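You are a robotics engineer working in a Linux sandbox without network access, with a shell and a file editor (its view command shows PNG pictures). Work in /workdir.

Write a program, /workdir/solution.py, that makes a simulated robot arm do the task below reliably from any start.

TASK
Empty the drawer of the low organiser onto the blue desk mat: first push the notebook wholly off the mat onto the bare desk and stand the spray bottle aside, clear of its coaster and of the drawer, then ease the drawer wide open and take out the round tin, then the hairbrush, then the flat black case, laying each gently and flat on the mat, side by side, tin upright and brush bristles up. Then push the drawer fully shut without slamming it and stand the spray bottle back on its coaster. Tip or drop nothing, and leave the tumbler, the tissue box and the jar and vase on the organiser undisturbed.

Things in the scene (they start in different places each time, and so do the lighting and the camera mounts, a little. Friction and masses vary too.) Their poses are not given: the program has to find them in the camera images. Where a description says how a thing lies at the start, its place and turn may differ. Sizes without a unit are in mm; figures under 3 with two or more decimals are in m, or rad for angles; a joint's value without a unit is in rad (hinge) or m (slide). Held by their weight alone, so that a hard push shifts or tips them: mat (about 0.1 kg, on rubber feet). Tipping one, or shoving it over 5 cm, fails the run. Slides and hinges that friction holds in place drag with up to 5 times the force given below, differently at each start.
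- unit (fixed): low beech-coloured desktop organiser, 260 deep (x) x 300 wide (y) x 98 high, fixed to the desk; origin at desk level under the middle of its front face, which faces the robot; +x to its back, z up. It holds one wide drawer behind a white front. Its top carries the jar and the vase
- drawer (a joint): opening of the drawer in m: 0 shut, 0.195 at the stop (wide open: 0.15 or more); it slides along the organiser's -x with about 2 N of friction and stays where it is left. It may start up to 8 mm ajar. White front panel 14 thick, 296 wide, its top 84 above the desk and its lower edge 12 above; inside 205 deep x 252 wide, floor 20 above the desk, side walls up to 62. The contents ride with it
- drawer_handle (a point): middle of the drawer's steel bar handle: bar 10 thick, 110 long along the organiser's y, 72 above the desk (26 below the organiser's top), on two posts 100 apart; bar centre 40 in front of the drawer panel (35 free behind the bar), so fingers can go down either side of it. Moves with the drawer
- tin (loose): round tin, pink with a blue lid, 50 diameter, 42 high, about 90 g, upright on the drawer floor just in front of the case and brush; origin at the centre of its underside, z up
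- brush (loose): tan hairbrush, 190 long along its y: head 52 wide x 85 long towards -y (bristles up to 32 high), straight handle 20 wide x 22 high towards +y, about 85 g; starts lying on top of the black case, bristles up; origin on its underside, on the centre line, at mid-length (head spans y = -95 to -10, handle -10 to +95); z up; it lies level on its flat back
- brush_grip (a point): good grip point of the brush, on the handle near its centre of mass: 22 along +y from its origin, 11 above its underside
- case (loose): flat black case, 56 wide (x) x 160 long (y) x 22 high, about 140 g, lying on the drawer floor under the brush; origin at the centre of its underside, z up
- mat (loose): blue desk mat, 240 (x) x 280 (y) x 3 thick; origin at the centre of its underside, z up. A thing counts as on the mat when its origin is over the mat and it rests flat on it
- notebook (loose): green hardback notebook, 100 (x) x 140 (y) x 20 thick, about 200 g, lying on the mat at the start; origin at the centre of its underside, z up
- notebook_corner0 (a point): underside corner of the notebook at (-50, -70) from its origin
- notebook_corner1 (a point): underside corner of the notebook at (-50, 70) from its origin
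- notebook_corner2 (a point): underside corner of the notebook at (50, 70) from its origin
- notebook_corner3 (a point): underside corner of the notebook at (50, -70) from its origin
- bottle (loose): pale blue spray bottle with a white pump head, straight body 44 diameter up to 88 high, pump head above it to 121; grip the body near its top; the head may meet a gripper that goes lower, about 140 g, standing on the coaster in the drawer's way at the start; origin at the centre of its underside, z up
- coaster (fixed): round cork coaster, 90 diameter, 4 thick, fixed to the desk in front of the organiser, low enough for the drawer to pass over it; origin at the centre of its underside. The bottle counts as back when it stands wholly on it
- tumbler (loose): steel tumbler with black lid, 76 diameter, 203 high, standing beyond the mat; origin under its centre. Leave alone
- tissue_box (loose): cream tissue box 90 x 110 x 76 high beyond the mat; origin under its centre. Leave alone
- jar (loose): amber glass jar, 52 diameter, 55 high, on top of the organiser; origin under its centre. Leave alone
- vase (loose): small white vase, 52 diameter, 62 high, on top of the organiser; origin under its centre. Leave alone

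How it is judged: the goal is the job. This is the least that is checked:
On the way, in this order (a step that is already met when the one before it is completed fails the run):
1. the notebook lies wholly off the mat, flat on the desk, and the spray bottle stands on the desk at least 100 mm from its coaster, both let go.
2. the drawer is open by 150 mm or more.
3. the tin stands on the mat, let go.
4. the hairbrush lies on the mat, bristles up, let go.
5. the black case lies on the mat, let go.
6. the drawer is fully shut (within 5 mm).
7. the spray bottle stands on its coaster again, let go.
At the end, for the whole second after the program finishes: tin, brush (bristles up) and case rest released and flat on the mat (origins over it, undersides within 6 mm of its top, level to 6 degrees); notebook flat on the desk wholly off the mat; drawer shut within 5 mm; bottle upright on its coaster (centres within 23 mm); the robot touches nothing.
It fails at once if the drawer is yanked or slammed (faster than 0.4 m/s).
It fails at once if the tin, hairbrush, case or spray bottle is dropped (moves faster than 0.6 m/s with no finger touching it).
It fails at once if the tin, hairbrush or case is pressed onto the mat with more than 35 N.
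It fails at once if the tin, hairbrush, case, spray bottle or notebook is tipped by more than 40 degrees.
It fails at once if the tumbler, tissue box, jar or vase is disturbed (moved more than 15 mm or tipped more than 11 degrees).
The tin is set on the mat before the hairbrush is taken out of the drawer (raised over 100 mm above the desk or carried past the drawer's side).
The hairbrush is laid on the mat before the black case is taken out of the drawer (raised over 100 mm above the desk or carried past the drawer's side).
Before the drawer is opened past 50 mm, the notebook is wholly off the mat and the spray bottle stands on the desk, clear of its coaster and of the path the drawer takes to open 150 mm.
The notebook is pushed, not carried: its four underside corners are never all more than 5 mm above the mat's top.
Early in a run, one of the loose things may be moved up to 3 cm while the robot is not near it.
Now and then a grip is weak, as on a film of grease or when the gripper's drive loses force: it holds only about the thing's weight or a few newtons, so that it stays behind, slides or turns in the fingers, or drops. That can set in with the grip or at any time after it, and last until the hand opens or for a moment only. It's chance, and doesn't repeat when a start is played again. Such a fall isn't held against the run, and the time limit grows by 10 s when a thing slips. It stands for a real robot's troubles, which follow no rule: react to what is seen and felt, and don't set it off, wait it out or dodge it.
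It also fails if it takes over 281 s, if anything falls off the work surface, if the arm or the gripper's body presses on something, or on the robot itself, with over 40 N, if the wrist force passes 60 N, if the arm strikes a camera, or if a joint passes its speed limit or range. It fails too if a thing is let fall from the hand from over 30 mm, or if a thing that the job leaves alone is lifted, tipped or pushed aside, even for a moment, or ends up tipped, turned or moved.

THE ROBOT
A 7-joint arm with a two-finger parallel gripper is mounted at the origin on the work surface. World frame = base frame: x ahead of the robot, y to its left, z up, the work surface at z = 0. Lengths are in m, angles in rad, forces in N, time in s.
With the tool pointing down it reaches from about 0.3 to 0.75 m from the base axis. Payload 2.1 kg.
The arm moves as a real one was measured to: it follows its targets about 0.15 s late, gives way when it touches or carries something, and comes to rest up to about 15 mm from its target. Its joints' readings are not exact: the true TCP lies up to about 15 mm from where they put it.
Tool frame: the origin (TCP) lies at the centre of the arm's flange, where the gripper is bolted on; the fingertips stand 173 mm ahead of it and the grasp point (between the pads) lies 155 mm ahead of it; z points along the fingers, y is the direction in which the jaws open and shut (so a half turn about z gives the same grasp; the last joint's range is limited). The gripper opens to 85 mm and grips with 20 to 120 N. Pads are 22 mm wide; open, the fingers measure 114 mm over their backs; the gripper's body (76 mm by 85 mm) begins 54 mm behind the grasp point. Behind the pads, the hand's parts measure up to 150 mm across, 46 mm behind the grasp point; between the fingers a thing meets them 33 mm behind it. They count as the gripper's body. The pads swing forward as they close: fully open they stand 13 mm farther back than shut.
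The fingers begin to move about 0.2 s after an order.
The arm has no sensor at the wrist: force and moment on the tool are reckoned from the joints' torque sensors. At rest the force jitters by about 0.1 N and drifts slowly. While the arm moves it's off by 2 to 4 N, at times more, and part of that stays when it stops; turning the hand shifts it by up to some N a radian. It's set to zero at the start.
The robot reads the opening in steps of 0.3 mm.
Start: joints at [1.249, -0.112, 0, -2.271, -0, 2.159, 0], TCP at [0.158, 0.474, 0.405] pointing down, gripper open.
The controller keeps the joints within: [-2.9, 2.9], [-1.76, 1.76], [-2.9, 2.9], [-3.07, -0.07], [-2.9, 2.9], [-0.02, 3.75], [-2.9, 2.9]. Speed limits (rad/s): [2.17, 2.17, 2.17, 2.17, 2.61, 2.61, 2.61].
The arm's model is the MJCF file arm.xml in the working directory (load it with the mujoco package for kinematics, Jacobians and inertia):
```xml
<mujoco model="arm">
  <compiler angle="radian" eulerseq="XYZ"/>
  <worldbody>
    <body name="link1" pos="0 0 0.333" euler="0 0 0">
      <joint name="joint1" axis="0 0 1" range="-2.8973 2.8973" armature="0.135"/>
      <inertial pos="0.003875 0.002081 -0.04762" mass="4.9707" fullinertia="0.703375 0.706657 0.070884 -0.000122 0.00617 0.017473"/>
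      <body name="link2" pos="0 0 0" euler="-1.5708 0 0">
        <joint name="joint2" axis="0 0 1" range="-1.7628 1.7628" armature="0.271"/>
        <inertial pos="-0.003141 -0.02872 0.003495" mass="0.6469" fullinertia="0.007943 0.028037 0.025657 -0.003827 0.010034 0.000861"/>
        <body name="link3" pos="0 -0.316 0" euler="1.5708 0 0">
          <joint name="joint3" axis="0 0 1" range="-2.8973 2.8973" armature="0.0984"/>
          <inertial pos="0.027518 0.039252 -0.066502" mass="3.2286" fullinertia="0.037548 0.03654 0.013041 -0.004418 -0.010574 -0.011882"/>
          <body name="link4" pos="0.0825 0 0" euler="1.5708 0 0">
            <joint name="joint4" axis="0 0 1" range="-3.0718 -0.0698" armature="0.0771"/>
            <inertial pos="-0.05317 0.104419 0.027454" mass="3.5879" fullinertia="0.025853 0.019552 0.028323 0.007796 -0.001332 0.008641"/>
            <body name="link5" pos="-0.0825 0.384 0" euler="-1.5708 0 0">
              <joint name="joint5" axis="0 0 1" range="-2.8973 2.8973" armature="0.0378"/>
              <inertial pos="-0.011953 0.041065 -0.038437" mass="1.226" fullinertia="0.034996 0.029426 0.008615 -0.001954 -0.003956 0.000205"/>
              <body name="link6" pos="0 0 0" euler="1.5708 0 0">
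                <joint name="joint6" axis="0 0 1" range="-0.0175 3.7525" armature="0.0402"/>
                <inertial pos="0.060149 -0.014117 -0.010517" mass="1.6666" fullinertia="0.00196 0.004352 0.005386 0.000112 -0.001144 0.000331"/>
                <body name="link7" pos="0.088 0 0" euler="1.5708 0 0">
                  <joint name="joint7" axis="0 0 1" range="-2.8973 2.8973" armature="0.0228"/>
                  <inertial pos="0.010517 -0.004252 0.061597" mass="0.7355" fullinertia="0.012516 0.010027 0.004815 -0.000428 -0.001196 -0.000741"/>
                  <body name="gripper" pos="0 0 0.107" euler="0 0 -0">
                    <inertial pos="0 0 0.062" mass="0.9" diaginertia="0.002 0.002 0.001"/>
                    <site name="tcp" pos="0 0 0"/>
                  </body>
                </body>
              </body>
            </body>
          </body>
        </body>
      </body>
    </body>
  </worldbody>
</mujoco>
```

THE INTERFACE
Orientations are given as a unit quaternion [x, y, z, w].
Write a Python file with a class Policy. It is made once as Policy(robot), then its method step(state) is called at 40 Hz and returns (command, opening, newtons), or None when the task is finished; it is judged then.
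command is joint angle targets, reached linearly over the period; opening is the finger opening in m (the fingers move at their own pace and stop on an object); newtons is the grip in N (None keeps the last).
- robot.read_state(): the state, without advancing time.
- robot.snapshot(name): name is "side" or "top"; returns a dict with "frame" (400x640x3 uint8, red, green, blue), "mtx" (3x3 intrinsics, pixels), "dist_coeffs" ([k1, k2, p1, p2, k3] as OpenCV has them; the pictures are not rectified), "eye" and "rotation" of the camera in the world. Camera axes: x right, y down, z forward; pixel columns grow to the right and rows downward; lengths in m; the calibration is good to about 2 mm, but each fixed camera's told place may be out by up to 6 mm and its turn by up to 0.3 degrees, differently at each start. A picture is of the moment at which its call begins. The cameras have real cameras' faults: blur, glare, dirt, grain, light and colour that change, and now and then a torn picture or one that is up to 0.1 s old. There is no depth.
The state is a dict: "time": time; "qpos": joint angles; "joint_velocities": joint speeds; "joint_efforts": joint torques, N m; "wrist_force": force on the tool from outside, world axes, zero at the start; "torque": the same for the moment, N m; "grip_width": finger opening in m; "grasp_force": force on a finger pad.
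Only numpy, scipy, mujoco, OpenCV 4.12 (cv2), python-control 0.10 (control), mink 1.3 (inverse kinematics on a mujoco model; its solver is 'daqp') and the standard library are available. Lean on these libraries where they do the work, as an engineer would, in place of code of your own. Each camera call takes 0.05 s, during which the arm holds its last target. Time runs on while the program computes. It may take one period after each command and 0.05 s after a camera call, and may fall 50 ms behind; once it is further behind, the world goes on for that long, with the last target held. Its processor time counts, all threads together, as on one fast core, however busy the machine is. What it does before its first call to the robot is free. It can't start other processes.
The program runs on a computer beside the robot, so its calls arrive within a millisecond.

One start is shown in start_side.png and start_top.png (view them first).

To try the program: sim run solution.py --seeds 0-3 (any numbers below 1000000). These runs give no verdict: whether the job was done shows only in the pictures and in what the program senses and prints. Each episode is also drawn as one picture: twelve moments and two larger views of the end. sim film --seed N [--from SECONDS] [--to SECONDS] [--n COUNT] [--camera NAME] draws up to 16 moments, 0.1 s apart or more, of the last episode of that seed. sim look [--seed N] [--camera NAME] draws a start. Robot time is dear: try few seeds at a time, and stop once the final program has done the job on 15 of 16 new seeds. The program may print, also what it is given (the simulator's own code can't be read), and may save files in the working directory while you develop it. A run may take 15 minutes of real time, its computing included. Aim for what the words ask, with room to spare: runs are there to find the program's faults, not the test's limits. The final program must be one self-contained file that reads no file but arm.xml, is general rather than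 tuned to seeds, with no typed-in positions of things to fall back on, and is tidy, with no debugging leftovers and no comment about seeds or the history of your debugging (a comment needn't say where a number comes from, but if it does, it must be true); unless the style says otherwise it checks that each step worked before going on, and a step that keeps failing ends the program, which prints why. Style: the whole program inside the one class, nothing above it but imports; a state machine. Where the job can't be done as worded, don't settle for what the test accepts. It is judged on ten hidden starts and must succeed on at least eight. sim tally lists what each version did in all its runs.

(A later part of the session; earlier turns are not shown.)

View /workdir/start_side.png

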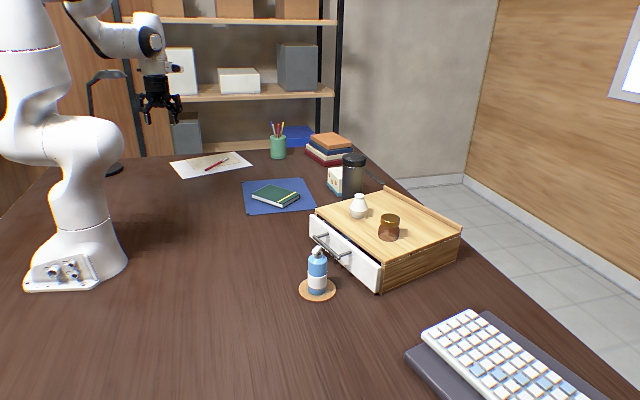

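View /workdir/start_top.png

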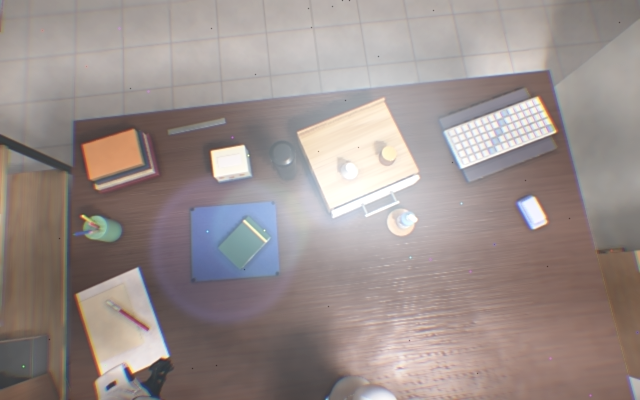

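```bash
cd /workdir; cp solution.py dev/v2.py; cat > solution.py <<'E'
import collections

import cv2
import mink
import mujoco
import numpy as np
from scipy.spatial.transform import Rotation


class Policy:
    """Empties the organiser's drawer onto the desk mat.

    A state machine. Each state is a generator method: it yields once per control period and returns the name of
    the next state. JOB lists the stages in order. A thing is moved by the loop
    locate -> grasp -> carry -> set_down -> let_go -> locate, which is left only when the thing is in its place.

    Things are found by fitting their outlines to the edges in both pictures. The arm is tied to the cameras'
    frame by touching the desk and the organiser. A pose is (x, y, z, yaw, drawer opening). The hand always points
    down; its target is (x, y, z, yaw) of the shut fingertips, and the jaws move at right angles to that yaw.
    """

    class Blocked(Exception):
        """The empty hand met something where the way should have been free."""

    Stage = collections.namedtuple("Stage", "state thing place", defaults=(None, None))
    JOB = (Stage("survey"), Stage("feel_desk"), Stage("feel_front"), Stage("feel_side"),
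           Stage("push_notebook"), Stage("locate", "bottle", "aside"), Stage("open_drawer"),
           Stage("locate", "tin", "mat"), Stage("locate", "brush", "mat"), Stage("locate", "case", "mat"),
           Stage("shut_drawer"), Stage("locate", "bottle", "coaster"), Stage("inspect"), Stage("done"))

    # Per thing: width between the pads, opening on the way down, grip point along its y, fingertip level and top
    # of the gripped part above its underside, and the least outline score at which it counts as seen.
    Thing = collections.namedtuple("Thing", "width opening along level top seen")
    THINGS = dict(bottle=Thing(0.044, 0.085, 0.0, 0.069, 0.104, 0.7), tin=Thing(0.05, 0.085, 0.0, 0.014, 0.042, 0.5),
                  brush=Thing(0.02, 0.05, 0.014, 0.004, 0.022, 0.58), case=Thing(0.056, 0.08, 0.0, 0.0, 0.022, 0.6))
    ROUND = ("bottle", "tin")
    # Places in the mat's frame, spaced to leave room for the fingers; the long things lie along its x.
    SLOTS = dict(tin=(-0.045, 0.102), brush=(-0.005, 0.028), case=(0.0, -0.061))

    # Half sizes, heights, and places along the organiser's x.
    MAT, NOTEBOOK, TISSUES = (0.12, 0.14), (0.05, 0.07), (0.045, 0.055)
    UNIT_SIDE, DRAWER_SIDE, TUMBLER_RADIUS = 0.15, 0.132, 0.038
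    MAT_TOP, COASTER_TOP, NOTEBOOK_TOP, FLOOR = 0.003, 0.004, 0.02, 0.02
    PANEL, HANDLE, STOP = -0.014, -0.054, 0.195

    DT = 0.025
    DOWN = np.array([0, 0, -1.0])
    FINGERS, HALF_PAD, GRIP = 0.173, 0.011, 40.0
    TRAVEL_HEIGHT, CARRY_HEIGHT, REACH = 0.18, 0.095, 0.76
    SPEED_LIMITS = np.array([2.17] * 4 + [2.61] * 3)
    # Bearings from the base at which the hand waits while the cameras look.
    LEFT, AHEAD, RIGHT = 0.9, 0.15, -0.7

    # Approximate model of the arm's own servo, for the feed-forward. With it the arm runs LAG periods late.
    JOINT_STIFFNESS = np.array([40.0, 30, 50, 25, 35, 25, 10])
    JOINT_DAMPING = np.array([5.0, 7.5, 6.3, 6.3, 3.8, 2.5, 1.3])
    TOOL_STIFFNESS = np.repeat([700.0, 12.0], 3)
    TOOL_DAMPING = np.repeat([36.0, 1.5], 3)
    JOINT_FRICTION = np.array([0.96, 1.2, 0.8, 0.56, 0.8, 0.89, 0.44])
    LAG = 3

    # A tint says how a surface differs from its surroundings: (brighter, bluer than red, greener).
    PLAIN, BRIGHT, WHITE, WOOD = (0, 0, 0), (1, 0, 0), (0.7, 0.7, 0), (0.7, -0.5, 0)
    BLUE, GREEN, PINK, TAN = (0, 2, 0), (0, 0, 5), (0, -1, -3), (0.5, -3, -1)
    BLURS = (4.0, 2.0, 0.7)
    SEEN = 0.55

    def __init__(self, robot):
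        cv2.setNumThreads(1)
        self.robot = robot
        self.rng = np.random.default_rng(0)
        self.shapes = self.make_shapes()

        self.arm = mujoco.MjModel.from_xml_path("arm.xml")
        self.kinematics = mujoco.MjData(self.arm)
        self.configuration = mink.Configuration(self.arm)
        self.tool_task = mink.FrameTask("tcp", "site", 1.0, 0.5, lm_damping=1e-3)
        self.posture_task = mink.PostureTask(self.arm, [0, 0, 0.05, 0, 0.02, 0, 0])
        self.posture_task.set_target(np.zeros(7))
        self.offset = np.zeros(3)  # from where the joints put the fingertips to where the cameras would
        self.forces = collections.deque(maxlen=4)
        self.opening, self.held_width = 0.085, None

        self.camera_shifts = {"top": np.zeros(3), "side": np.zeros(3)}
        self.doubted = None  # a camera that saw too little to be lined up with the other
        self.poses, self.places = {}, {}
        self.laid, self.dropped = set(), set()

        self.stage, self.failures = 0, collections.Counter()
        self.state, self.thing, self.action = self.JOB[0].state, None, None

    # ---- The state machine

    def step(self, sensed):
        self.sense(sensed)
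        if self.action is None:
            self.start_servo()
            self.action = getattr(self, self.state)()
        while True:
            try:
                next(self.action)
                return self.servo(), self.opening, self.GRIP
            except StopIteration as end:
                self.state = end.value
            except self.Blocked:
                self.state = self.retry("the hand met something on its way")
            if self.state in ("done", "failed"):
                return None
            self.action = getattr(self, self.state)()

    def advance(self):
        self.stage += 1
        self.failures.clear()
        state, self.thing, place = self.JOB[self.stage]
        if self.thing:
            self.places[self.thing] = place
            self.laid.discard(self.thing)
        return state

    def retry(self, why, tries=4):
        self.failures[self.state] += 1
        if self.failures[self.state] >= tries:
            return self.give_up(why)
        self.report(f"{why}; trying again")
        return self.state

    def give_up(self, why):
        self.report(f"giving up: {why}")
        return "failed"

    def report(self, text):
        print(f"{self.sensed['time']:6.1f} s  {self.state}: {text}")

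    # ---- States

    def survey(self):
        """Find everything that is in plain view."""
        yield from self.wait(0.1 + self.failures["survey"])
        self.look(6)
        unit, _ = self.fit("unit", (0.6, 0, 0, 0, 0.004), (0.2, 0.45, 0, 0.6, 0), 0.02, 0.12, blur=0)
        mat, _ = self.fit("mat", (0.5, 0, 0, 0, 0), (0.25, 0.5, 0, 0.6, 0), 0.02, 0.15, blur=0)
        found = dict(unit=self.align_cameras(unit, mat))
        found["mat"] = self.fit("mat", mat, (0.025, 0.025, 0, 0.05, 0), 0.006, 0.03)
        unit, mat = found["unit"][0], found["mat"][0]
        found["notebook"] = self.fit("notebook", mat + (0, 0, self.MAT_TOP, 0, 0), (0.11, 0.12, 0, 1.6, 0), 0.012, 0.16)
        found["coaster"] = self.fit("coaster", self.pose(self.at(unit, -0.15, 0)), (0.12, 0.15, 0, 0, 0), 0.007)
        on_coaster = found["coaster"][0] + (0, 0, self.COASTER_TOP, 0, 0)
        found["bottle"] = self.fit("bottle", on_coaster, (0.06, 0.06, 0, 0, 0), 0.005)
        unseen = [name for name, (_, score) in found.items() if score < self.SEEN]
        if unseen:
            return self.retry(f"can't make out the {', '.join(unseen)}")
        beyond_mat = self.pose(self.at(mat, 0.28, 0))
        found["tumbler"] = self.fit("tumbler", beyond_mat, (0.14, 0.28, 0, 0, 0), 0.009)
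        found["tissues"] = self.fit("tissues", beyond_mat, (0.14, 0.28, 0, 1.6, 0), 0.014, 0.25)
        self.poses = {name: pose for name, (pose, _) in found.items()}
        self.poses["aside"] = self.choose_aside()
        return self.advance()

    def feel_desk(self):
        """Touch the desk to learn the fingertips' true height."""
        self.opening = 0.0
        yield from self.travel(self.poses["aside"], self.poses["unit"][3])
        yield from self.move(z=0.028)
        if not (yield from self.creep(self.DOWN, 0.05)):
            return self.retry("felt no desk")
        self.correct(self.DOWN * self.tip[2])
        return self.advance()

    def feel_front(self):
        """Touch the drawer's front, on the side away from the bottle, to learn the error along the organiser's x."""
        unit = self.poses["unit"]
        ahead = self.heading(unit[3])
        face = self.PANEL - unit[4] - self.HALF_PAD
        yield from self.move(z=self.TRAVEL_HEIGHT)
        self.look(3)
        self.find("bottle", 0.04)
        right_in_reach = np.linalg.norm(self.at(unit, face, -0.11)) < self.REACH - 0.01
        side = -0.11 if self.local(unit, self.poses["bottle"])[1] > 0 and right_in_reach else 0.12
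        yield from self.travel(self.at(unit, face - 0.028, side), unit[3])
        if (yield from self.lower(0.066, clear=0.09)):
            return self.retry("met something in front of the drawer")
        felt = yield from self.creep(ahead, 0.06)
        if felt:
            self.correct(ahead * (face - self.local(unit, self.tip)[0]))
        yield from self.move(self.target[:3] - 0.012 * ahead)
        return self.advance() if felt else self.retry("felt no drawer front")

    def feel_side(self):
        """Touch whichever side of the organiser is easier to get at, to learn the error along its y."""
        unit = self.poses["unit"]
        face = -self.UNIT_SIDE - self.HALF_PAD
        right, left = (self.at(unit, 0.012, sign * (face - 0.028)) for sign in (1, -1))
        use_right = min(self.REACH - np.linalg.norm(right), 0.02) > self.neighbour_gap(left) - 0.09
        start, inward = (right, 1) if use_right else (left, -1)
        across = inward * self.heading(unit[3] + np.pi / 2)
        yield from self.travel(start, unit[3] + np.pi / 2)
        if (yield from self.lower(0.08, clear=0.104)):
            return self.retry("met something beside the organiser")
        felt = yield from self.creep(across, 0.06)
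        if felt:
            self.correct(across * (face - inward * self.local(unit, self.tip)[1]))
        yield from self.move(self.target[:3] - 0.012 * across)
        return self.advance() if felt else self.retry("felt no side of the organiser")

    def push_notebook(self):
        """Look; unless the notebook is well off the mat, push it with both fingertips and come back to look again."""
        yield from self.withdraw(self.RIGHT)
        if not (self.find("mat", 0.07, 0.25) and self.find("notebook", 0.07, 0.7)):
            return self.retry("can't see the mat and the notebook", 6)
        if self.notebook_is_clear():
            self.report("the notebook is off the mat")
            return self.advance()
        if self.failures["pushes"] == 4:
            return self.give_up("the notebook won't leave the mat")
        self.find("tumbler", 0.035)
        self.find("tissues", 0.035, 0.2)
        path, self.opening, notebook_path = self.plan_push()
        yield from self.travel(path[0], path[0, 3], exact=True)
        if self.has_moved("notebook"):
            return self.retry("the notebook has moved", 6)
        if (yield from self.lower(path[0, 2], clear=0.028)):
            return self.retry("met something behind the notebook", 6)
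        loads = []

        def dragging_the_mat():
            if self.sensed["grasp_force"] > 0.1:
                loads.append(self.sensed["grasp_force"])
            return len(loads) > 20 and min(loads[-8:]) > np.median(loads[:20]) + 0.4

        self.failures["pushes"] += 1
        if (yield from self.follow(path, speed=0.05, limit=15, until=dragging_the_mat)):
            self.report("the notebook caught on something")
        reached = np.argmin(self.distance(path, self.tip))
        self.poses["notebook"] = notebook_path[reached]
        yield from self.move(self.target[:3] + 0.012 * self.heading(self.bearing(notebook_path[reached], self.tip)))
        return "push_notebook"

    def locate(self):
        """Find the thing. If it is in its place the stage is done; otherwise fetch it from where it is."""
        thing = self.thing
        yield from self.withdraw(self.RIGHT if thing == "bottle" else self.AHEAD)
        if thing in self.SLOTS:
            self.find("mat", 0.03, 0.15)
        if not self.find_thing(thing):
            if thing in self.laid and self.failures["locate"] >= 2:
                self.report(f"the {thing} can't be seen, but was felt to come down in its place")
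                return self.advance()
            return self.retry(f"can't see the {thing} standing or lying as it should", 5)
        if self.is_placed(thing):
            self.report(f"the {thing} is in its place")
            return self.advance()
        if self.failures["fetches"] == 5:
            return self.give_up(f"can't get the {thing} to its place")
        self.failures["fetches"] += 1
        self.failures["locate"] = 0
        self.laid.discard(thing)
        return "grasp"

    def grasp(self):
        thing, pose, size = self.thing, self.poses[self.thing], self.THINGS[self.thing]
        self.opening = size.opening
        spot = self.at(pose, 0, size.along)
        yield from self.travel(spot, self.grasp_yaw(spot), exact=True)
        if self.has_moved(thing):
            self.report(f"the {thing} has moved")
            return "locate"
        clear = max(pose[2] + size.top + 0.006, self.CARRY_HEIGHT if thing in self.dropped else 0)
        if (yield from self.lower(pose[2] + size.level, clear)):
            self.report(f"met something on the way down to the {thing}")
            return "locate"
        if not (yield from self.close(size.width)):
            self.report(f"the fingers have no firm hold on the {thing}")
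            return "let_go"
        self.hang = self.tip[2] - pose[2]
        self.dropped.discard(thing)
        return "carry"

    def carry(self):
        """Carry the thing to above its place. If that is cut short, it is set down where it is."""
        thing, pose, yaw = self.thing, self.poses[self.thing], self.target[3]
        for leg in self.plan_carry():
            if (yield from self.move(**leg, limit=12)):
                self.report(f"stopped: the grip on the {thing} weakened, or it met something")
                break
        pose[3] += self.target[3] - yaw
        pose[:2] = self.at(self.pose(self.tip, pose[3]), 0, -self.THINGS[thing].along)[:2]
        return "let_go" if self.grip_is_lost() else "set_down"

    def set_down(self):
        """Lower the thing until it is felt to rest on what is below."""
        thing, pose = self.thing, self.poses[self.thing]
        pose[2] = self.grounds(thing, pose)[0][1]
        level = pose[2] + self.hang
        if self.target[2] > level + 0.03:
            yield from self.move(z=level + 0.026, speed=0.07, limit=8, until=self.grip_is_lost)
        yield from self.settle()
        rest = self.force()
        # A weak grip lets the thing slide up between the fingers with no force to feel.
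        beyond = 0.002 if self.grip_is_weak() else 0.007
        touched = yield from self.creep(self.DOWN, self.target[2] - level + beyond, force=4, rest=rest)
        if touched and self.tip[2] > level + 0.006:
            self.report(f"the {thing} has shifted in the fingers; pressing it level")
            yield from self.creep(self.DOWN, self.target[2] - level, force=12, rest=rest)
        if touched and abs(self.tip[2] - level) < 0.006 and self.distance(pose, self.goal(thing)) < 0.005:
            self.laid.add(thing)
        return "let_go"

    def let_go(self):
        thing, size = self.thing, self.THINGS[self.thing]
        if self.grip_is_lost():
            self.report(f"the {thing} is not between the fingers")
            self.dropped.add(thing)
        yield from self.release(size.opening if thing in self.ROUND else size.width + 0.02)
        yield from self.move(z=self.target[2] + 0.03, speed=0.05)
        return "locate"

    def open_drawer(self):
        """Grip the handle and ease the drawer out to its stop, giving way sideways so that it does not bind."""
        unit = self.poses["unit"]
        self.opening = 0.032
        yield from self.travel(self.at(unit, self.HANDLE - unit[4], 0), unit[3] + np.pi / 2)
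        if (yield from self.lower(0.059, clear=0.09)):
            self.report("met something on the way down to the handle")
        else:
            rest = self.force()
            if (yield from self.close(0.01)):
                nearly = self.at(unit, self.HANDLE - self.STOP + 0.008, 0)
                gives = np.array([self.heading(unit[3] + np.pi / 2), self.DOWN])
                if not (yield from self.move(nearly, speed=0.045, limit=25, gives=gives, until=self.grip_is_lost)):
                    yield from self.creep(-self.heading(unit[3]), 0.022, force=16, rest=rest)
            yield from self.release(0.032)
        yield from self.withdraw(self.AHEAD)
        if not self.find_drawer() or unit[4] < self.STOP - 0.012:
            return self.retry("the drawer is not wide open")
        self.report(f"the drawer is open by {1000 * unit[4]:.0f} mm")
        return self.advance()

    def shut_drawer(self):
        """Push on the handle with shut fingers, slowly at the end, until the drawer is felt to stop."""
        unit = self.poses["unit"]
        ahead = self.heading(unit[3])
        face = self.HANDLE - 0.005 - self.HALF_PAD
        self.opening = 0.0
        yield from self.travel(self.at(unit, face - unit[4] - 0.014, 0), unit[3])
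        if (yield from self.lower(0.06, clear=0.084)):
            return self.retry("met something in front of the handle")
        rest = self.force()
        yield from self.creep(ahead, 0.03, speed=0.02)
        if self.local(unit, self.tip)[0] < face - 0.02:
            yield from self.move(self.at(unit, face - 0.012, 0), speed=0.05, limit=25)
        stopped = yield from self.creep(ahead, 0.05, force=16, rest=rest)
        unit[4] = face - self.local(unit, self.tip)[0]
        felt_shut = stopped and unit[4] < 0.006
        yield from self.move(self.target[:3] - 0.015 * ahead)
        yield from self.withdraw(self.RIGHT)
        if not (self.find_drawer() and unit[4] < 0.007 and felt_shut):
            return self.retry("the drawer is not shut")
        self.report("the drawer is shut")
        return self.advance()

    def inspect(self):
        """Check that the later steps left the earlier ones as they were."""
        yield from self.withdraw(self.RIGHT)
        wrong = [thing for thing in self.THINGS if not (self.find_thing(thing) and self.is_placed(thing))]
        if not (self.find("notebook", 0.03, 0.3) and self.notebook_is_clear()):
            wrong.append("notebook")
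        if not (self.find_drawer() and self.poses["unit"][4] < 0.007):
            wrong.append("drawer")
        if wrong:
            return self.retry(f"not seen in place: {', '.join(wrong)}", 3)
        self.report("the job is done")
        return self.advance()

    # ---- Where things are

    def align_cameras(self, unit, mat):
        """Shift one camera to agree with the other about the drawer's front, or else the mat.

        Returns the organiser's pose and score.
        """
        def front(pose):
            return self.at(pose, -pose[4], 0)

        units, mats = {}, {}
        for name, view in self.views.items():
            units[name] = self.fit("unit", unit, (0.025, 0.03, 0, 0.04, 0.01), 0.005, 0.02, views=[view])
            mats[name] = self.fit("mat", mat, (0.025, 0.03, 0, 0.05, 0), 0.006, 0.03, views=[view])
        leader, other = ("top", "side") if units["top"][1] > min(0.75, units["side"][1]) else ("side", "top")
        self.doubted = other
        for fits in (units, mats):
            if self.doubted and min(fits[leader][1], fits[other][1]) > self.SEEN:
                shift = front(fits[leader][0]) - front(fits[other][0])
                self.camera_shifts[other] += shift
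                self.views[other]["eye"] += shift
                self.doubted = None
        # The front is seen more exactly than the gap behind it, which is known to be 0 to 8 mm.
        unit, score = units[leader]
        ajar = np.clip(unit[4], 0.002, 0.006)
        unit[:3], unit[4] = self.at(unit, ajar - unit[4], 0), ajar
        return unit, score

    def find(self, name, shift, turn=0.0):
        """Look for something near where it was last known to be."""
        pose, score = self.fit(name, self.poses[name], (shift, shift, 0, turn, 0), 0.007, 0.1)
        if score > self.SEEN:
            self.poses[name] = pose
        return score > self.SEEN

    def find_drawer(self):
        unit = self.poses["unit"]
        pose, score = self.fit("drawer", np.append(unit[:4], 0.1), (0, 0, 0, 0, 0.11), 0.002)
        if score > self.SEEN:
            unit[4] = pose[4]
        return score > self.SEEN

    def find_thing(self, thing):
        """Look for a thing that gets carried, on each surface it may be on; with both cameras, then with each."""
        unit, misses = self.poses["unit"], self.failures["locate"]
        if thing in self.laid:
            centre, shift, turn = self.poses[thing], 0.03, 0.3
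        elif thing in self.dropped:
            centre, shift, turn = self.poses[thing], 0.08 + 0.03 * misses, min(0.7 + 0.8 * misses, np.pi)
        elif thing in self.poses:
            centre, shift, turn = self.poses[thing], 0.05, 0.4
        else:
            centre, shift, turn = self.pose(self.at(unit, 0.09 - unit[4], 0), unit[3]), 0.08, 0.4
        span = (shift, shift, 0, 0 if thing in self.ROUND else turn, 0)
        around = shift * np.linspace(-1, 1, 7)
        grounds = {ground for x in around for y in around for ground in self.grounds(thing, centre + (x, y, 0, 0, 0))}
        for views in (None, *([view] for view in self.views.values())):
            best = self.THINGS[thing].seen, None
            for shape, z in sorted(grounds):
                pose, score = self.fit(shape, (*centre[:2], z, centre[3], 0), span, 0.008, 0.12, views=views)
                if score > best[0] and (shape, z) in self.grounds(thing, pose):
                    best = score, pose
            if best[1] is not None:
                self.poses[thing] = best[1]
                return True
        return False

    def has_moved(self, name):
        """Take a last look from above the thing, in case it was moved while the hand was on its way."""
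        self.look(3)
        known = self.poses[name]
        span = (0.04, 0.04, 0, 0 if name in self.ROUND else 0.3, 0)
        pose, score = self.fit(self.grounds(name, known)[0][0], known, span, 0.007, 0.1)
        return score > 0.8 and self.distance(pose, known) > 0.012

    def grounds(self, thing, pose):
        """The outlines to look for and the heights of the underside that go with a place, likeliest first."""
        def outline(where):
            return f"{thing}_on_{where}" if f"{thing}_on_{where}" in self.shapes else thing

        if self.in_drawer(pose):
            if thing != "brush":
                return [(thing, self.FLOOR)]
            on_case = [(thing, self.FLOOR + self.THINGS["case"].top)]
            return on_case + [(thing, self.FLOOR)] * (thing in self.dropped)
        if self.gap(pose, self.poses["mat"], self.MAT) < 0:
            return [(outline("mat"), self.MAT_TOP)]
        if self.gap(pose, self.poses["notebook"], self.NOTEBOOK) < 0:
            return [(thing, self.NOTEBOOK_TOP)]
        return [(outline("desk"), self.COASTER_TOP if self.distance(pose, self.poses["coaster"]) < 0.045 else 0.0)]

    def in_drawer(self, pose):
        x, y = self.local(self.poses["unit"], pose)
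        return -self.poses["unit"][4] < x < 0 and abs(y) < self.DRAWER_SIDE

    def goal(self, thing):
        if self.places[thing] != "mat":
            return self.poses[self.places[thing]]
        mat = self.poses["mat"]
        return self.pose(self.at(mat, *self.SLOTS[thing]), mat[3] - np.pi / 2)

    def is_placed(self, thing):
        pose, goal = self.poses[thing], self.goal(thing)
        askew = 0 if thing in self.ROUND else abs(self.wrap(pose[3] - goal[3], np.pi))
        slack = 0.022 if thing in self.laid and self.places[thing] != "coaster" else 0.014
        return self.distance(pose, goal) < slack and askew < 0.2

    def notebook_is_clear(self):
        return self.notebook_gap(self.notebook_rim(self.poses["notebook"])) > 0.012

    def notebook_rim(self, poses):
        """Points around the notebook's edge, for one pose or a row of them."""
        xs, ys = np.meshgrid(np.linspace(-1, 1, 7), np.linspace(-1, 1, 7))
        rim = np.maximum(np.abs(xs), np.abs(ys)) == 1
        xs, ys = xs[rim, None] * self.NOTEBOOK[0], ys[rim, None] * self.NOTEBOOK[1]
        yaw = poses[..., None, 3]
        return poses[..., None, :3] + xs * self.heading(yaw) + ys * self.heading(yaw + np.pi / 2)

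    def notebook_gap(self, rim):
        """How far the notebook is from the mat and from the drawer's path."""
        drawer_path = self.unit_gap(rim, (-0.28, 0), (-self.UNIT_SIDE, self.UNIT_SIDE))
        return np.minimum(self.gap(rim, self.poses["mat"], self.MAT), drawer_path).min(-1)

    def unit_gap(self, points, xs, ys):
        """How far points are from a rectangle given in the organiser's frame."""
        unit = self.poses["unit"]
        centre = self.pose(self.at(unit, np.mean(xs), np.mean(ys)), unit[3])
        return self.gap(points, centre, (np.ptp(xs) / 2, np.ptp(ys) / 2))

    def neighbour_gap(self, points):
        """How near the points come to the tumbler or the tissue box."""
        return min(self.distance(points, self.poses["tumbler"]).min() - self.TUMBLER_RADIUS,
                   self.gap(points, self.poses["tissues"], self.TISSUES).min())

    # ---- Planning

    def choose_aside(self):
        """A bare spot for the bottle, in easy reach, beside the drawer's path on the side away from the mat."""
        unit = self.poses["unit"]
        spots = np.array([self.at(unit, x, y) for x in np.arange(-0.36, -0.11, 0.02) for y in (-0.225, -0.245)])
        ring = 0.04 * self.heading(np.linspace(0, 2 * np.pi, 16))
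        reach = np.linalg.norm(spots, axis=1)
        cost = (self.distance(spots, self.poses["coaster"]) + self.clutter(spots[:, None] + ring)
                + 3 * np.maximum(reach - 0.66, 0) + 3 * np.maximum(0.38 - reach, 0))
        return self.pose(spots[np.argmin(cost)])

    def plan_push(self):
        """The cheapest push on any face, straight or steered: the hand's path, its opening, the notebook's path."""
        bends = [(0, 0)] + [(bend, turn) for bend in (-7, -4, -2, 2, 4, 7) for turn in (0.2, 0.4, 0.7, 1.0, 1.5)]
        plans = [self.trace_push(face, *bend) for face in range(4) for bend in bends]
        return min(plans, key=lambda plan: self.push_cost(plan[0], plan[2]))

    def trace_push(self, face, bend, most_turn):
        """Push square to one face, curving by `bend` rad/m until turned by `most_turn`, up to where it is clear."""
        notebook = self.poses["notebook"]
        depth, breadth = self.NOTEBOOK[face % 2], self.NOTEBOOK[1 - face % 2]
        opening = min(1.3 * breadth - 0.008, 0.08)
        step, run_up = 0.005, 4
        pushed = step * np.maximum(np.arange(-run_up, 100), 0)
        turned = np.clip(bend * pushed, -most_turn, most_turn)
        course = notebook[3] + face * np.pi / 2 + turned
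        poses = np.tile(notebook, (len(pushed), 1))
        poses[:, :3] += np.cumsum(np.diff(pushed, prepend=0)[:, None] * self.heading(course), axis=0)
        poses[:, 3] += turned
        behind = depth + self.HALF_PAD + step * np.maximum(run_up - np.arange(len(pushed)), 0)
        hand = poses[:, :3] - behind[:, None] * self.heading(course)
        hand[:, 2] = 0.011 - self.swing(opening)
        clear = self.notebook_gap(self.notebook_rim(poses)) > 0.035
        last = max(np.argmax(clear), run_up + 2) if clear.any() else len(clear) - 1
        yaw = self.hand_yaw(course[0], hand[0], turned[last], hand[last]) + turned
        poses[last, 2] = 0
        return np.column_stack([hand, yaw])[:last + 1], opening, poses[:last + 1]

    def push_cost(self, path, poses):
        """Length and curving, plus penalties for coming near things, leaving easy reach, or ending badly."""
        def room(points):
            return min(self.neighbour_gap(points),
                       self.unit_gap(points, (-0.022, 0.26), (-self.UNIT_SIDE, self.UNIT_SIDE)).min(),
                       self.distance(points, self.poses["coaster"]).min() - 0.06,
                       self.distance(points, np.zeros(2)).min() - 0.12)

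        mat, hand, yaw, rims = self.poses["mat"], path[:, :3], path[:, 3], self.notebook_rim(poses)
        knuckles = 0.055 * self.heading(yaw + np.pi / 2)
        wrist_grip = hand + 0.06 * self.heading(yaw - np.pi / 4)  # juts out of the wrist, level with the tumbler's lid
        least_room = min(room(rims), room(hand) - 0.043, room(hand + knuckles) - 0.022, room(hand - knuckles) - 0.022,
                         self.distance(wrist_grip, self.poses["tumbler"]).min() - self.TUMBLER_RADIUS - 0.035)
        # The mat's feet stick up at its corners; a notebook that catches one drags the mat along.
        feet = np.array([self.at(mat, x, y) for x in (-0.114, 0.114) for y in (-0.134, 0.134)])
        near_feet = np.maximum(0.03 - np.array([self.gap(feet, pose, self.NOTEBOOK).min() for pose in poses[6::3]]), 0)
        reach = self.distance(hand, np.zeros(2))
        penalties = ((20, 0.03 - least_room), (15, near_feet.max()), (1, near_feet.sum()),
                     (10, 0.3 - reach.min()), (10, reach.max() - 0.73),
                     (3, self.local(mat, hand)[:, 0].max() - self.MAT[0]),
                     (50, 0.035 - self.notebook_gap(rims[-1])), (2, self.clutter(rims[-1:])[0]),
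                     (1.5, -self.unit_gap(rims[-1], (-0.19, 0.03), (0.15, 0.33)).min()))  # under the things' way
        curving = 0.04 * abs(yaw[-1] - yaw[0]) + 0.8 * np.abs(np.diff(yaw)).max()
        return 0.005 * len(path) + curving + sum(weight * max(excess, 0) for weight, excess in penalties)

    def turn_to_goal(self):
        pose = self.poses[self.thing]
        turn = self.goal(self.thing)[3] - pose[3]
        return turn if self.in_drawer(pose) and abs(turn) < 2.4 else self.wrap(turn, np.pi)

    def grasp_yaw(self, spot):
        """Jaws across the long things; on the round ones, so that the fingers miss the drawer and its handle."""
        thing, pose, unit = self.thing, self.poses[self.thing], self.poses["unit"]
        goal = self.goal(thing)
        if thing not in self.ROUND:
            return self.hand_yaw(pose[3] + np.pi / 2, spot, self.turn_to_goal(), goal)
        x, y = self.local(unit, pose)
        if thing == "bottle" and (x < -0.16 or abs(y) > 0.2):
            return self.hand_yaw(self.bearing(pose, goal), spot, 0, goal)
        beside_drawer = thing == "tin" and self.DRAWER_SIDE < abs(y) < 0.235
        return self.hand_yaw(unit[3] + beside_drawer * np.pi / 2, spot, 0, goal)

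    def plan_carry(self):
        """The legs of the way to the thing's place, each with the state of the grip that cuts it short."""
        thing, pose, unit = self.thing, self.poses[self.thing], self.poses["unit"]
        goal = self.goal(thing)
        spot = self.at(goal, 0, self.THINGS[thing].along)
        if thing == "bottle":
            # Low, and edge-on to the pads: if it slips out, the fingers leave it standing and don't drag it over.
            legs = [dict(z=self.hang + 0.026, speed=0.03),
                    dict(yaw=self.hand_yaw(self.bearing(pose, goal), pose, 0, goal)), dict(xy=spot, speed=0.06)]
            if self.places[thing] == "coaster":
                legs.append(dict(yaw=self.hand_yaw(unit[3], goal)))
            return [dict(leg, until=self.grip_is_weak) for leg in legs]
        # Once it is on its way over the drawer's wall there is nowhere better to put it than its place.
        legs = [dict(z=self.hang + self.CARRY_HEIGHT, speed=0.07, until=self.grip_is_weak)]
        x, y = self.local(unit, self.target)
        if y < 0.24:
            def cost(back):
                gap = self.neighbour_gap(np.linspace(self.at(unit, x - back, 0.28), spot, 8))
                return back + 10 * max(0.11 - gap, 0)

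            back = min(np.arange(0, 0.11, 0.02), key=cost)
            legs.append(dict(xy=self.at(unit, x - back, 0.28), speed=0.13, until=self.grip_is_lost))
        turn = 0 if thing in self.ROUND else self.turn_to_goal()
        return legs + [dict(xy=spot, yaw=self.target[3] + turn, speed=0.08, until=self.grip_is_lost)]

    def hand_yaw(self, yaw, start, turn=0.0, end=None):
        """Of the yaws a half turn apart, the nearest that keeps the last joint in range from start to end."""
        end = start if end is None else end
        options = self.wrap(yaw) + np.pi * np.arange(-1, 2)
        wrist = np.maximum(np.abs(np.arctan2(start[1], start[0]) - options),
                           np.abs(np.arctan2(end[1], end[0]) - options - turn))
        return options[np.argmin(np.abs(options - self.target[3]) + 100 * np.maximum(wrist - 2.55, 0))]

    # ---- Geometry

    @staticmethod
    def pose(point, yaw=0.0):
        return np.array([*point[:3], yaw, 0.0])

    @staticmethod
    def heading(yaw):
        return np.stack([np.cos(yaw), np.sin(yaw), np.zeros_like(yaw)], -1)

    @staticmethod
    def bearing(start, end):
        return np.arctan2(end[1] - start[1], end[0] - start[0])

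    @staticmethod
    def distance(points, pose):
        return np.linalg.norm(points[..., :2] - pose[:2], axis=-1)

    @staticmethod
    def wrap(angle, period=2 * np.pi):
        return (angle + period / 2) % period - period / 2

    @staticmethod
    def swing(opening):
        """How much farther back the fingertips stand at this opening than when shut."""
        return 0.013 * (opening / 0.085) ** 2.7

    def at(self, pose, x, y):
        """The world point at (x, y) in a pose's frame."""
        return pose[:3] + x * self.heading(pose[3]) + y * self.heading(pose[3] + np.pi / 2)

    def local(self, pose, points):
        """World points as (x, y) in a pose's frame."""
        axes = self.heading(pose[3] + np.array([0, np.pi / 2]))[:, :2]
        return (points[..., :2] - pose[:2]) @ axes.T

    def gap(self, points, pose, half_sizes):
        """Distance of points from a rectangle, negative inside it."""
        out = np.abs(self.local(pose, points)) - half_sizes
        return np.linalg.norm(np.maximum(out, 0), axis=-1) + np.minimum(out.max(-1), 0)

    # ---- Moves: generators like the states; the guarded ones return True if they were stopped

    def wait(self, seconds):
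        for _ in range(round(seconds / self.DT)):
            yield

    def settle(self):
        for count in range(40):
            yield
            if count > self.LAG and np.linalg.norm(self.tip - self.target[:3]) < 0.0012:
                break

    def travel(self, xy, yaw, exact=False):
        """Rise clear of everything and go to above a point. Unless exact, the yaw may be a half turn off."""
        if self.target[2] < self.TRAVEL_HEIGHT - 0.001 and (yield from self.move(z=self.TRAVEL_HEIGHT)):
            raise self.Blocked
        if (yield from self.move(xy, self.TRAVEL_HEIGHT, yaw if exact else self.hand_yaw(yaw, xy), speed=0.22)):
            raise self.Blocked

    def withdraw(self, bearing):
        """Take the hand out of the cameras' way and look; after each failure, from somewhere else."""
        others = [other for other in (self.LEFT, self.RIGHT, self.AHEAD) if other != bearing]
        bearing = [bearing, *others][self.failures[self.state] % 3]
        yield from self.travel(0.3 * self.heading(bearing), self.target[3])
        yield from self.settle()
        self.look(4)

    def lower(self, z, clear):
        """Go down briskly to `clear`, then slowly enough to stop at a touch."""
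        return (yield from self.move(z=clear)) or (yield from self.creep(self.DOWN, clear - z, speed=0.03))

    def move(self, xy=None, z=None, yaw=None, speed=0.15, **guards):
        goal = self.target.copy()
        if xy is not None:
            goal[:2] = xy[:2] * min(1, self.REACH / np.linalg.norm(xy[:2]))
        if z is not None:
            goal[2] = z
        if yaw is not None:
            goal[3] = yaw
        return (yield from self.follow(np.linspace(self.target, goal, 60), speed, **guards))

    def follow(self, path, speed, limit=20.0, gives=np.zeros((1, 3)), until=None):
        """Follow a row of targets with a smooth start and stop, slowing down where a joint would have to hurry.

        Stops at a force of `limit` against the motion or when `until()` holds; yields to forces along `gives`.
        """
        base = np.arctan2(path[:, 1], path[:, 0])
        shoulder_to_wrist = np.hypot(np.hypot(path[:, 0], path[:, 1]) - 0.088, path[:, 2] - 0.053)
        elbow = 2 * np.arcsin(np.minimum(shoulder_to_wrist / 0.72, 0.99))
        lengths = np.linalg.norm(np.diff(path[:, :3], axis=0), axis=1)
        times = 1e-9 + np.linalg.norm([lengths / speed, np.diff(base) / 0.8, np.diff(path[:, 3] - base) / 0.9,
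                                       np.diff(elbow) / 0.7], ord=4, axis=0)
        knots = np.append(0, np.cumsum(times)) / times.sum()
        steps = int(max(times.sum(), 3.0 * np.sqrt(lengths.sum()), 0.1) / self.DT)
        rest, given = self.force(), np.zeros(4)
        for t in np.minimum(np.arange(1, steps + self.LAG + 1) / steps, 1):
            share = t ** 3 * (10 - 15 * t + 6 * t * t)
            given[:3] += 0.001 * self.DT * (gives @ (self.force() - rest)) @ gives
            change = np.array([np.interp(share, knots, column) for column in path.T]) + given - self.target
            self.target = self.target + change
            yield
            load = self.forces[-1] - rest
            if np.linalg.norm(load) > limit and load @ change[:3] < 0:
                self.halt()
                return True
            if until and until():
                yield from self.brake(change)
                return True
        return False

    def brake(self, change):
        """Slow down at 1 m/s^2 from a motion of `change` per period."""
        for share in np.linspace(1, 0, int(np.linalg.norm(change[:3]) / self.DT ** 2) + 2):
            self.target = self.target + share * change
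            yield

    def creep(self, direction, distance, speed=0.013, force=5.0, rest=None):
        """Move slowly until the force has risen by `force` over `rest`. With no `rest`, a pad's touch stops it too."""
        by_pads = rest is None
        if by_pads:
            yield from self.settle()
            rest = self.force()
        start, pressed = self.target[:3].copy(), 0
        steps = max(int(distance / speed / self.DT), 1)
        for count in range(1, steps + 2 * self.LAG):
            self.target[:3] = start + direction * distance * min(count / steps, 1)
            yield
            pressed = pressed + 1 if (rest - self.forces[-1]) @ direction > force else 0
            if pressed >= 2 or (by_pads and self.sensed["grasp_force"] > 0.4):
                self.halt()
                return True
            if self.held_width is not None and self.grip_is_lost():
                break
        return False

    def close(self, width):
        """Grip something of this width; True if the hold is firm."""
        self.opening = max(width - 0.008, 0)
        widths = collections.deque(maxlen=6)
        for count in range(60):
            yield
            widths.append(self.sensed["grip_width"])
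            if count > 16 and np.ptp(widths) < 0.0004:
                break
        self.held_width = widths[-1]
        return abs(self.held_width - width) < 0.005 and not self.grip_is_weak()

    def release(self, opening):
        self.opening, self.held_width = opening, None
        for _ in range(50):
            yield
            if self.sensed["grip_width"] > opening - 0.002:
                break
        self.halt()

    def grip_is_weak(self):
        return self.sensed["grasp_force"] < 0.7 * self.GRIP or abs(self.sensed["grip_width"] - self.held_width) > 0.002

    def grip_is_lost(self):
        return self.sensed["grasp_force"] < 0.1 and self.sensed["grip_width"] < self.held_width - 0.003

    # ---- The servo

    def sense(self, sensed):
        self.sensed = sensed
        self.forces.append(np.array(sensed["wrist_force"]))
        self.kinematics.qpos[:] = sensed["qpos"]
        mujoco.mj_fwdPosition(self.arm, self.kinematics)
        self.axes = self.kinematics.site_xmat[0].reshape(3, 3).copy()
        self.tip = self.kinematics.site_xpos[0] + self.FINGERS * self.axes[:, 2] + self.offset

    def force(self):
        return np.mean(self.forces, axis=0)

    def start_servo(self):
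        self.command = np.array(self.sensed["qpos"])
        self.configuration.update(self.command)
        self.target = np.append(self.tip, np.arctan2(self.axes[1, 0], self.axes[0, 0]))
        self.halt()

    def halt(self):
        """Make the place where the hand now is its target."""
        self.target[:3] = self.tip
        self.planned = collections.deque([self.solve_joints()] * (self.LAG + 1), self.LAG + 1)
        self.integral = np.zeros(7)

    def correct(self, change):
        """Revise where the fingertips are taken to be, without moving them."""
        self.offset = self.offset + change
        self.tip = self.tip + change
        self.target[:3] += change

    def solve_joints(self):
        down = mink.SO3.from_z_radians(self.target[3]) @ mink.SO3.from_x_radians(np.pi)
        flange = self.target[:3] - self.offset + (0, 0, self.FINGERS)
        self.tool_task.set_target(mink.SE3.from_rotation_and_translation(down, flange))
        for _ in range(2):
            change = mink.solve_ik(self.configuration, [self.tool_task, self.posture_task], 1.0, "daqp", 1e-6)
            self.configuration.integrate_inplace(change, 1.0)
        return self.configuration.q

    def servo(self):
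        """Joint targets that lead the planned ones by enough to overcome inertia, damping and friction."""
        self.planned.append(self.solve_joints())
        speed = (self.planned[-1] - self.planned[-2]) / self.DT
        acceleration = (self.planned[-1] - 2 * self.planned[-2] + self.planned[-3]) / self.DT ** 2
        error = self.planned[0] - self.sensed["qpos"]
        jacobian, inertial = np.zeros((6, 7)), np.zeros(7)
        mujoco.mj_jacSite(self.arm, self.kinematics, jacobian[:3], jacobian[3:], 0)
        mujoco.mj_mulM(self.arm, self.kinematics, inertial, np.clip(acceleration, -4, 4))
        stiffness = np.diag(self.JOINT_STIFFNESS) + (jacobian.T * self.TOOL_STIFFNESS) @ jacobian
        damping = np.diag(self.JOINT_DAMPING) + (jacobian.T * self.TOOL_DAMPING) @ jacobian
        friction = 0.9 * self.JOINT_FRICTION * np.clip(speed / 0.008 + error / 0.003, -1, 1)
        if np.abs(speed).max() < 0.25:
            self.integral = np.clip(self.integral + 1.5 * error * self.DT, -0.01, 0.01)
        self.integral *= 0.995
        command = (self.planned[-1] + np.linalg.solve(stiffness, inertial + damping @ speed + friction)
                   + 0.3 * np.clip(error, -0.01, 0.01) + self.integral)
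        most = 0.8 * self.SPEED_LIMITS * self.DT
        self.command = self.command + np.clip(command - self.command, -most, most)
        return self.command

    # ---- Vision

    def look(self, frames):
        shots = [[self.robot.snapshot(name) for name in self.camera_shifts] for _ in range(frames)]
        self.views = {name: self.develop(series, self.camera_shifts[name])
                      for name, series in zip(self.camera_shifts, zip(*shots))}
        self.sense(self.robot.read_state())

    def develop(self, shots, shift):
        """Average a camera's shots and take their colour gradients, relative to the local brightness, at each blur."""
        image = np.mean([shot["frame"] for shot in shots], axis=0, dtype=np.float32)
        view = dict(matrix=np.array(shots[0]["mtx"]), distortion=np.array(shots[0]["dist_coeffs"]),
                    eye=np.array(shots[0]["eye"]) + shift, axes=Rotation.from_quat(shots[0]["rotation"]).as_matrix(),
                    image=image, gradients=[])
        to_tints = np.float32([[0.25, 0.5, 0.25], [-1, 0, 1], [-0.5, 1, -0.5]])
        unhidden = self.unhidden(view)[..., None]
        for blur in self.BLURS:
            smooth = cv2.GaussianBlur(image, (0, 0), blur)
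            level = cv2.GaussianBlur(smooth, (0, 0), blur + 1.5) + np.float32(0.25 * image.mean())
            scale = unhidden * np.float32(0.31 * np.hypot(blur, 0.8)) / level
            view["gradients"].append([cv2.transform(cv2.Sobel(smooth, -1, *order) * scale, to_tints)
                                      for order in ((1, 0), (0, 1))])
        return view

    def unhidden(self, view):
        """A mask that is zero where the arm covers the picture."""
        links, flange = self.kinematics.xpos, self.kinematics.site_xpos[0]
        knuckles, across = flange + 0.095 * self.axes[:, 2], 0.05 * self.axes[:, 1]
        parts = [(np.zeros(3), links[2], 0.08), (links[2], links[3], 0.075), (links[3], links[4], 0.07),
                 (links[4], links[5], 0.075), (links[5], links[7], 0.065), (links[7], flange, 0.055),
                 (flange, knuckles, 0.045), (knuckles - across, knuckles + across, 0.025)]
        mask = np.ones(view["image"].shape[:2], np.float32)
        for start, end, radius in parts:
            points = np.linspace(start, end, 12) + self.offset
            depths = (points - view["eye"]) @ view["axes"][:, 2]
            for u, v, depth in zip(*self.project(view, points), depths):
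                if max(abs(u), abs(v)) < 2000:
                    cv2.circle(mask, (int(u), int(v)), int(view["matrix"][0, 0] * radius / depth), 0, -1)
        return mask

    @staticmethod
    def project(view, points):
        """OpenCV's camera model, without the Jacobians that make cv2.projectPoints too slow for a search."""
        seen = (np.float32(points) - np.float32(view["eye"])) @ np.float32(view["axes"])
        x, y = seen[..., 0] / seen[..., 2], seen[..., 1] / seen[..., 2]
        k1, k2, p1, p2, k3 = view["distortion"].tolist()
        (fx, _, cx), (_, fy, cy), _ = view["matrix"].tolist()
        r = x * x + y * y
        radial = 1 + r * (k1 + r * (k2 + r * k3))
        return (fx * (x * radial + 2 * p1 * x * y + p2 * (r + 2 * x * x)) + cx,
                fy * (y * radial + 2 * p2 * x * y + p1 * (r + 2 * y * y)) + cy)

    def clutter(self, points):
        """For each row of points on the desk, the share that falls on strong edges: 0 on bare desk."""
        shares = []
        for view in self.views.values():
            u, v = self.project(view, points)
            slopes = np.concatenate([cv2.remap(g, u, v, cv2.INTER_LINEAR) for g in view["gradients"][0]], -1)
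            shares.append(np.clip(np.linalg.norm(slopes, axis=-1) / 0.2 - 1, 0, 1).mean(-1))
        return np.mean(shares, axis=0)

    def fit(self, name, centre, span, step, turn=1.0, blur=1, views=None):
        """The pose within centre +- span at which a shape best matches the pictures, and its best camera's score.

        A grid of `step` and `turn` is searched on blurred pictures, then ever closer around the best on sharp ones.
        """
        views = views or [view for camera, view in self.views.items() if camera != self.doubted]
        edges, is_round = self.shapes[name]
        centre, span = np.array(centre, float), np.array(span, float)
        steps = np.array([step, step, step, turn, step])

        def scores(poses, some_edges, level):
            return np.hstack([[self.score(view, (some_edges, is_round), part, level) for view in views]
                              for part in np.array_split(poses, len(poses) // 500 + 1)])

        axes = [c + np.linspace(-s, s, 2 * int(np.ceil(s / d)) + 1) for c, s, d in zip(centre, span, steps)]
        poses = np.stack(np.meshgrid(*axes), -1).reshape(-1, 5)
        found = scores(poses, edges[::len(edges) // 60 + 1], blur)
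        spread = 0.6 * steps
        for keep, level in ((60, 1), (40, 1), (30, 2), (20, 2), (12, 2), (8, 2), (6, 2), (4, 2), (4, 2)):
            best = poses[np.argsort(-found.sum(0))[:keep]]
            near = np.repeat(best, max(8, 120 // keep), axis=0)
            near += self.rng.normal(size=near.shape) * spread
            poses = np.vstack([best, np.clip(near, centre - span, centre + span)])
            found = scores(poses, edges, level)
            spread *= 0.68
        best = np.argmax(found.sum(0))
        return poses[best], found[:, best].max()

    def score(self, view, shape, poses, level):
        """How well the picture has edges of the right direction and tint under a shape: about 1 if it does, else 0."""
        u, v, in_u, in_v, weight = self.probes(view, shape, poses)
        slope_u, slope_v = (cv2.remap(g, u, v, cv2.INTER_LINEAR) for g in view["gradients"][level])
        across = slope_u * in_u[..., None] + slope_v * in_v[..., None]
        along = slope_u * in_v[..., None] - slope_v * in_u[..., None]
        gains = np.float32([1, 1, 4])
        edge, noise = np.sqrt(across ** 2 @ gains), np.sqrt(along ** 2 @ gains)
        tint = np.einsum("nmi,mi->nm", across, shape[0]["tint"])
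        match = (edge - noise) / (edge + noise + 0.25) + tint / (np.abs(tint) + noise + 0.25)
        return (match * weight).sum(1) / (weight.sum(1) + 1e-6)

    def probes(self, view, shape, poses):
        """For each pose and edge point: its pixel, the inward direction in the picture, and its weight."""
        edges, is_round = shape
        x, y, z, yaw, slide = np.float32(poses).T[..., None]
        if is_round:
            yaw = np.arctan2(y - float(view["eye"][1]), x - float(view["eye"][0]))
        cos, sin = np.cos(yaw), np.sin(yaw)

        def turned(a, b, c):
            return np.stack(np.broadcast_arrays(cos * a - sin * b, sin * a + cos * b, c), -1)

        a, b, c = edges["point"].T
        points = turned(a - slide * edges["slides"], b, c) + np.stack([x, y, z], -1)
        facing = np.einsum("...i,...i", turned(*edges["normal"].T), np.float32(view["eye"]) - points)
        u, v = self.project(view, points)
        u_on, v_on = self.project(view, points + 0.002 * turned(*edges["tangent"].T))
        length = np.hypot(u_on - u, v_on - v) + 1e-6
        weight = edges["weight"] * np.clip(facing / 0.15, 0, 1) * np.minimum(length / 0.5, 1)
        return u, v, (v_on - v) / length, (u - u_on) / length, weight

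    # ---- Shapes: points along edges that run anticlockwise round a surface. Round ones turn -x to the camera.

    @staticmethod
    def outline(corners, tint, spacing, normal=(0, 0, 1), weight=1.0, slides=0.0):
        """Edge points along a row of corners; they count for cameras on the side of `normal`."""
        corners, rows = np.array(corners, float), []
        for start, end in zip(corners, corners[1:]):
            length = np.linalg.norm(end - start)
            count = max(1, round(length / spacing))
            for t in (np.arange(count) + 0.5) / count:
                rows.append((start + t * (end - start), (end - start) / length, normal, tint, weight, slides))
        vectors = [(name, "f4", 3) for name in ("point", "tangent", "normal", "tint")]
        return np.array(rows, vectors + [("weight", "f4"), ("slides", "f4")])

    @staticmethod
    def rectangle(xs, ys):
        """Start, end and outward normal of each side."""
        corners = [(xs[i], ys[j]) for i, j in ((0, 0), (1, 0), (1, 1), (0, 1), (0, 0))]
        return zip(corners, corners[1:], ((0, -1), (1, 0), (0, 1), (-1, 0)))

    def plate(self, xs, ys, z, tint, spacing, **more):
        return np.concatenate([self.outline([(*a, z), (*b, z)], tint, spacing, **more)
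                               for a, b, _ in self.rectangle(xs, ys)])

    def sides(self, xs, ys, zs, tint, spacing, **more):
        low, high = zs
        return np.concatenate([self.outline([(*a, high), (*a, low), (*b, low), (*b, high)], tint, spacing, (*out, 0),
                                            **more) for a, b, out in self.rectangle(xs, ys)])

    def block(self, xs, ys, zs, tint, spacing, weight=1.0):
        """A box. A top edge has the tint where it is seen against the background, not where it meets a side."""
        edges = [self.sides(xs, ys, zs, tint, 1.4 * spacing, weight=weight)]
        for a, b, (x, y) in self.rectangle(xs, ys):
            rim = [(*a, zs[1]), (*b, zs[1])]
            edges.append(self.outline(rim, tint, spacing, (-x, -y, 0.5), weight))
            edges.append(self.outline(rim, self.PLAIN, 2 * spacing, (x, y, -0.4), weight))
        return np.concatenate(edges)

    def arc(self, radius, z, tint, count, degrees=(0, 360)):
        angles = np.radians(np.linspace(*degrees, count + 1))
        corners = radius / np.cos((angles[1] - angles[0]) / 2) * self.heading(angles) + (0, 0, z)
        return self.outline(corners, tint, 1.0)

    def flanks(self, radius, zs, tint, spacing):
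        return np.concatenate([self.outline([(0, radius, zs[1]), (0, radius, zs[0])], tint, spacing),
                               self.outline([(0, -radius, zs[0]), (0, -radius, zs[1])], tint, spacing)])

    def make_shapes(self):
        near, far = (90, 270), (-90, 90)

        def case(tint):
            return [self.block((-0.028, 0.028), (-0.08, 0.08), (0, 0.022), tint, 0.008)]

        def tin(lid):
            return [self.arc(0.025, 0.042, lid, 24), self.arc(0.025, 0.03, self.BLUE, 10, near),
                    self.arc(0.025, 0, self.PINK, 10, near), self.flanks(0.025, (0, 0.03), self.PINK, 0.006)]

        panel = self.sides((self.PANEL, 0), (-0.148, 0.148), (0.012, 0.084), self.WHITE, 0.02, slides=1)
        panel_top = [(self.PANEL, -0.148, 0.084), (0, -0.148, 0.084), (0, 0.148, 0.084), (self.PANEL, 0.148, 0.084)]
        drawer = [self.outline(panel_top, self.WHITE, 0.02, slides=1), panel[panel["normal"][:, 0] < 0.5],
                  self.plate(self.HANDLE + np.array([-0.005, 0.005]), (-0.055, 0.055), 0.072, self.BRIGHT, 0.014,
                             slides=1)]
        walls = self.sides((0, 0.26), (-0.15, 0.15), (0, 0.098), self.WOOD, 0.02, weight=0.7)
        body = [self.outline([(0, -0.15, 0.098), (0.26, -0.15, 0.098)], self.WOOD, 0.02),
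                self.outline([(0.261, -0.15, 0.116), (0.261, 0.15, 0.116)], self.WOOD, 0.02),  # a lip along the back
                self.outline([(0.26, 0.15, 0.098), (0, 0.15, 0.098)], self.WOOD, 0.02),
                self.outline([(0, 0.15, 0.098), (0, -0.15, 0.098)], (0.3, -1.5, 0), 0.02),
                walls[walls["normal"][:, 1] != 0]]
        handle = self.block((-0.0095, 0.0095), (-0.01, 0.093), (0.005, 0.019), self.TAN, 0.008)
        angular = dict(
            unit=body + drawer, drawer=drawer,
            mat=[self.plate((-0.12, 0.12), (-0.14, 0.14), self.MAT_TOP, self.BLUE, 0.018)],
            notebook=[self.block((-0.05, 0.05), (-0.07, 0.07), (0, self.NOTEBOOK_TOP), self.GREEN, 0.011)],
            brush=[handle[handle["point"][:, 1] > -0.009],
                   self.block((-0.026, 0.026), (-0.095, -0.01), (0, 0.013), self.TAN, 0.008, weight=0.6)],
            case=case((-1.5, 0, 0)), case_on_mat=case((-0.3, -2, 0)), case_on_desk=case((-0.5, 3, 0)),
            tissues=[self.block((-0.045, 0.045), (-0.055, 0.055), (0, 0.076), self.WHITE, 0.013)])
        rounded = dict(
            coaster=[self.arc(0.045, 0.004, self.WOOD, 18, far), self.arc(0.045, 0.001, self.WOOD, 18, near)],
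            bottle=[self.flanks(0.022, (0, 0.088), (0.4, 1.5, 0), 0.006), self.arc(0.022, 0, self.BLUE, 8, near),
                    self.arc(0.022, 0.017, (0.3, -1.5, 0), 8, near),  # the white label's lower and upper edges
                    self.arc(0.022, 0.052, (-0.3, 1.5, 0), 8, near),
                    self.arc(0.022, 0.088, self.BLUE, 4, (-90, -35)), self.arc(0.022, 0.088, self.BLUE, 4, (35, 90))],
            tin=tin((0.6, 1.5, 0)), tin_on_mat=tin((1.2, 0, 1)),
            tumbler=[self.arc(0.038, 0.203, (-0.5, 1.5, 0), 24), self.flanks(0.036, (0.02, 0.2), self.BLUE, 0.015)])
        return {name: (np.concatenate(parts), name in rounded) for name, parts in {**angular, **rounded}.items()}
E
python3 - <<'E'
s=open('/workdir/dev/log.py').read()
s=s.replace("yaw=s.yaw,","yaw=s.target[3],").replace("f=[x for x in s._looks[-1]['fits'] if x[0].startswith(t)][-1]","f=[x for x in s._looks[-1]['fits'] if x[1][0]==p[0]][-1]")
s+='''    def let_go(s):
        s.report(f'   [down at {(s.tip[2]-s.poses[s.thing][2]-getattr(s,"hang",0))*1e3:.1f} laid {s.thing in s.laid}]'); return (yield from super().let_go())
'''
open('/workdir/dev/log.py','w').write(s)
s=open('/workdir/dev/plan.py').read()
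i=s.index('    cs=min'); j=s.index('\n',i); s=s[:i]+'    cs=o.push_cost(path,ends)'+s[j:]; s=s.replace('o.aside[1],o.aside[0]',"o.poses['aside'][1],o.poses['aside'][0]")
open('/workdir/dev/plan.py','w').write(s)
E
awk 'length>120{print FILENAME": "FNR}' solution.py; OMP_NUM_THREADS=1 OPENBLAS_NUM_THREADS=1 python3 dev/plan.py | cut -c1-40 | paste - - -
```

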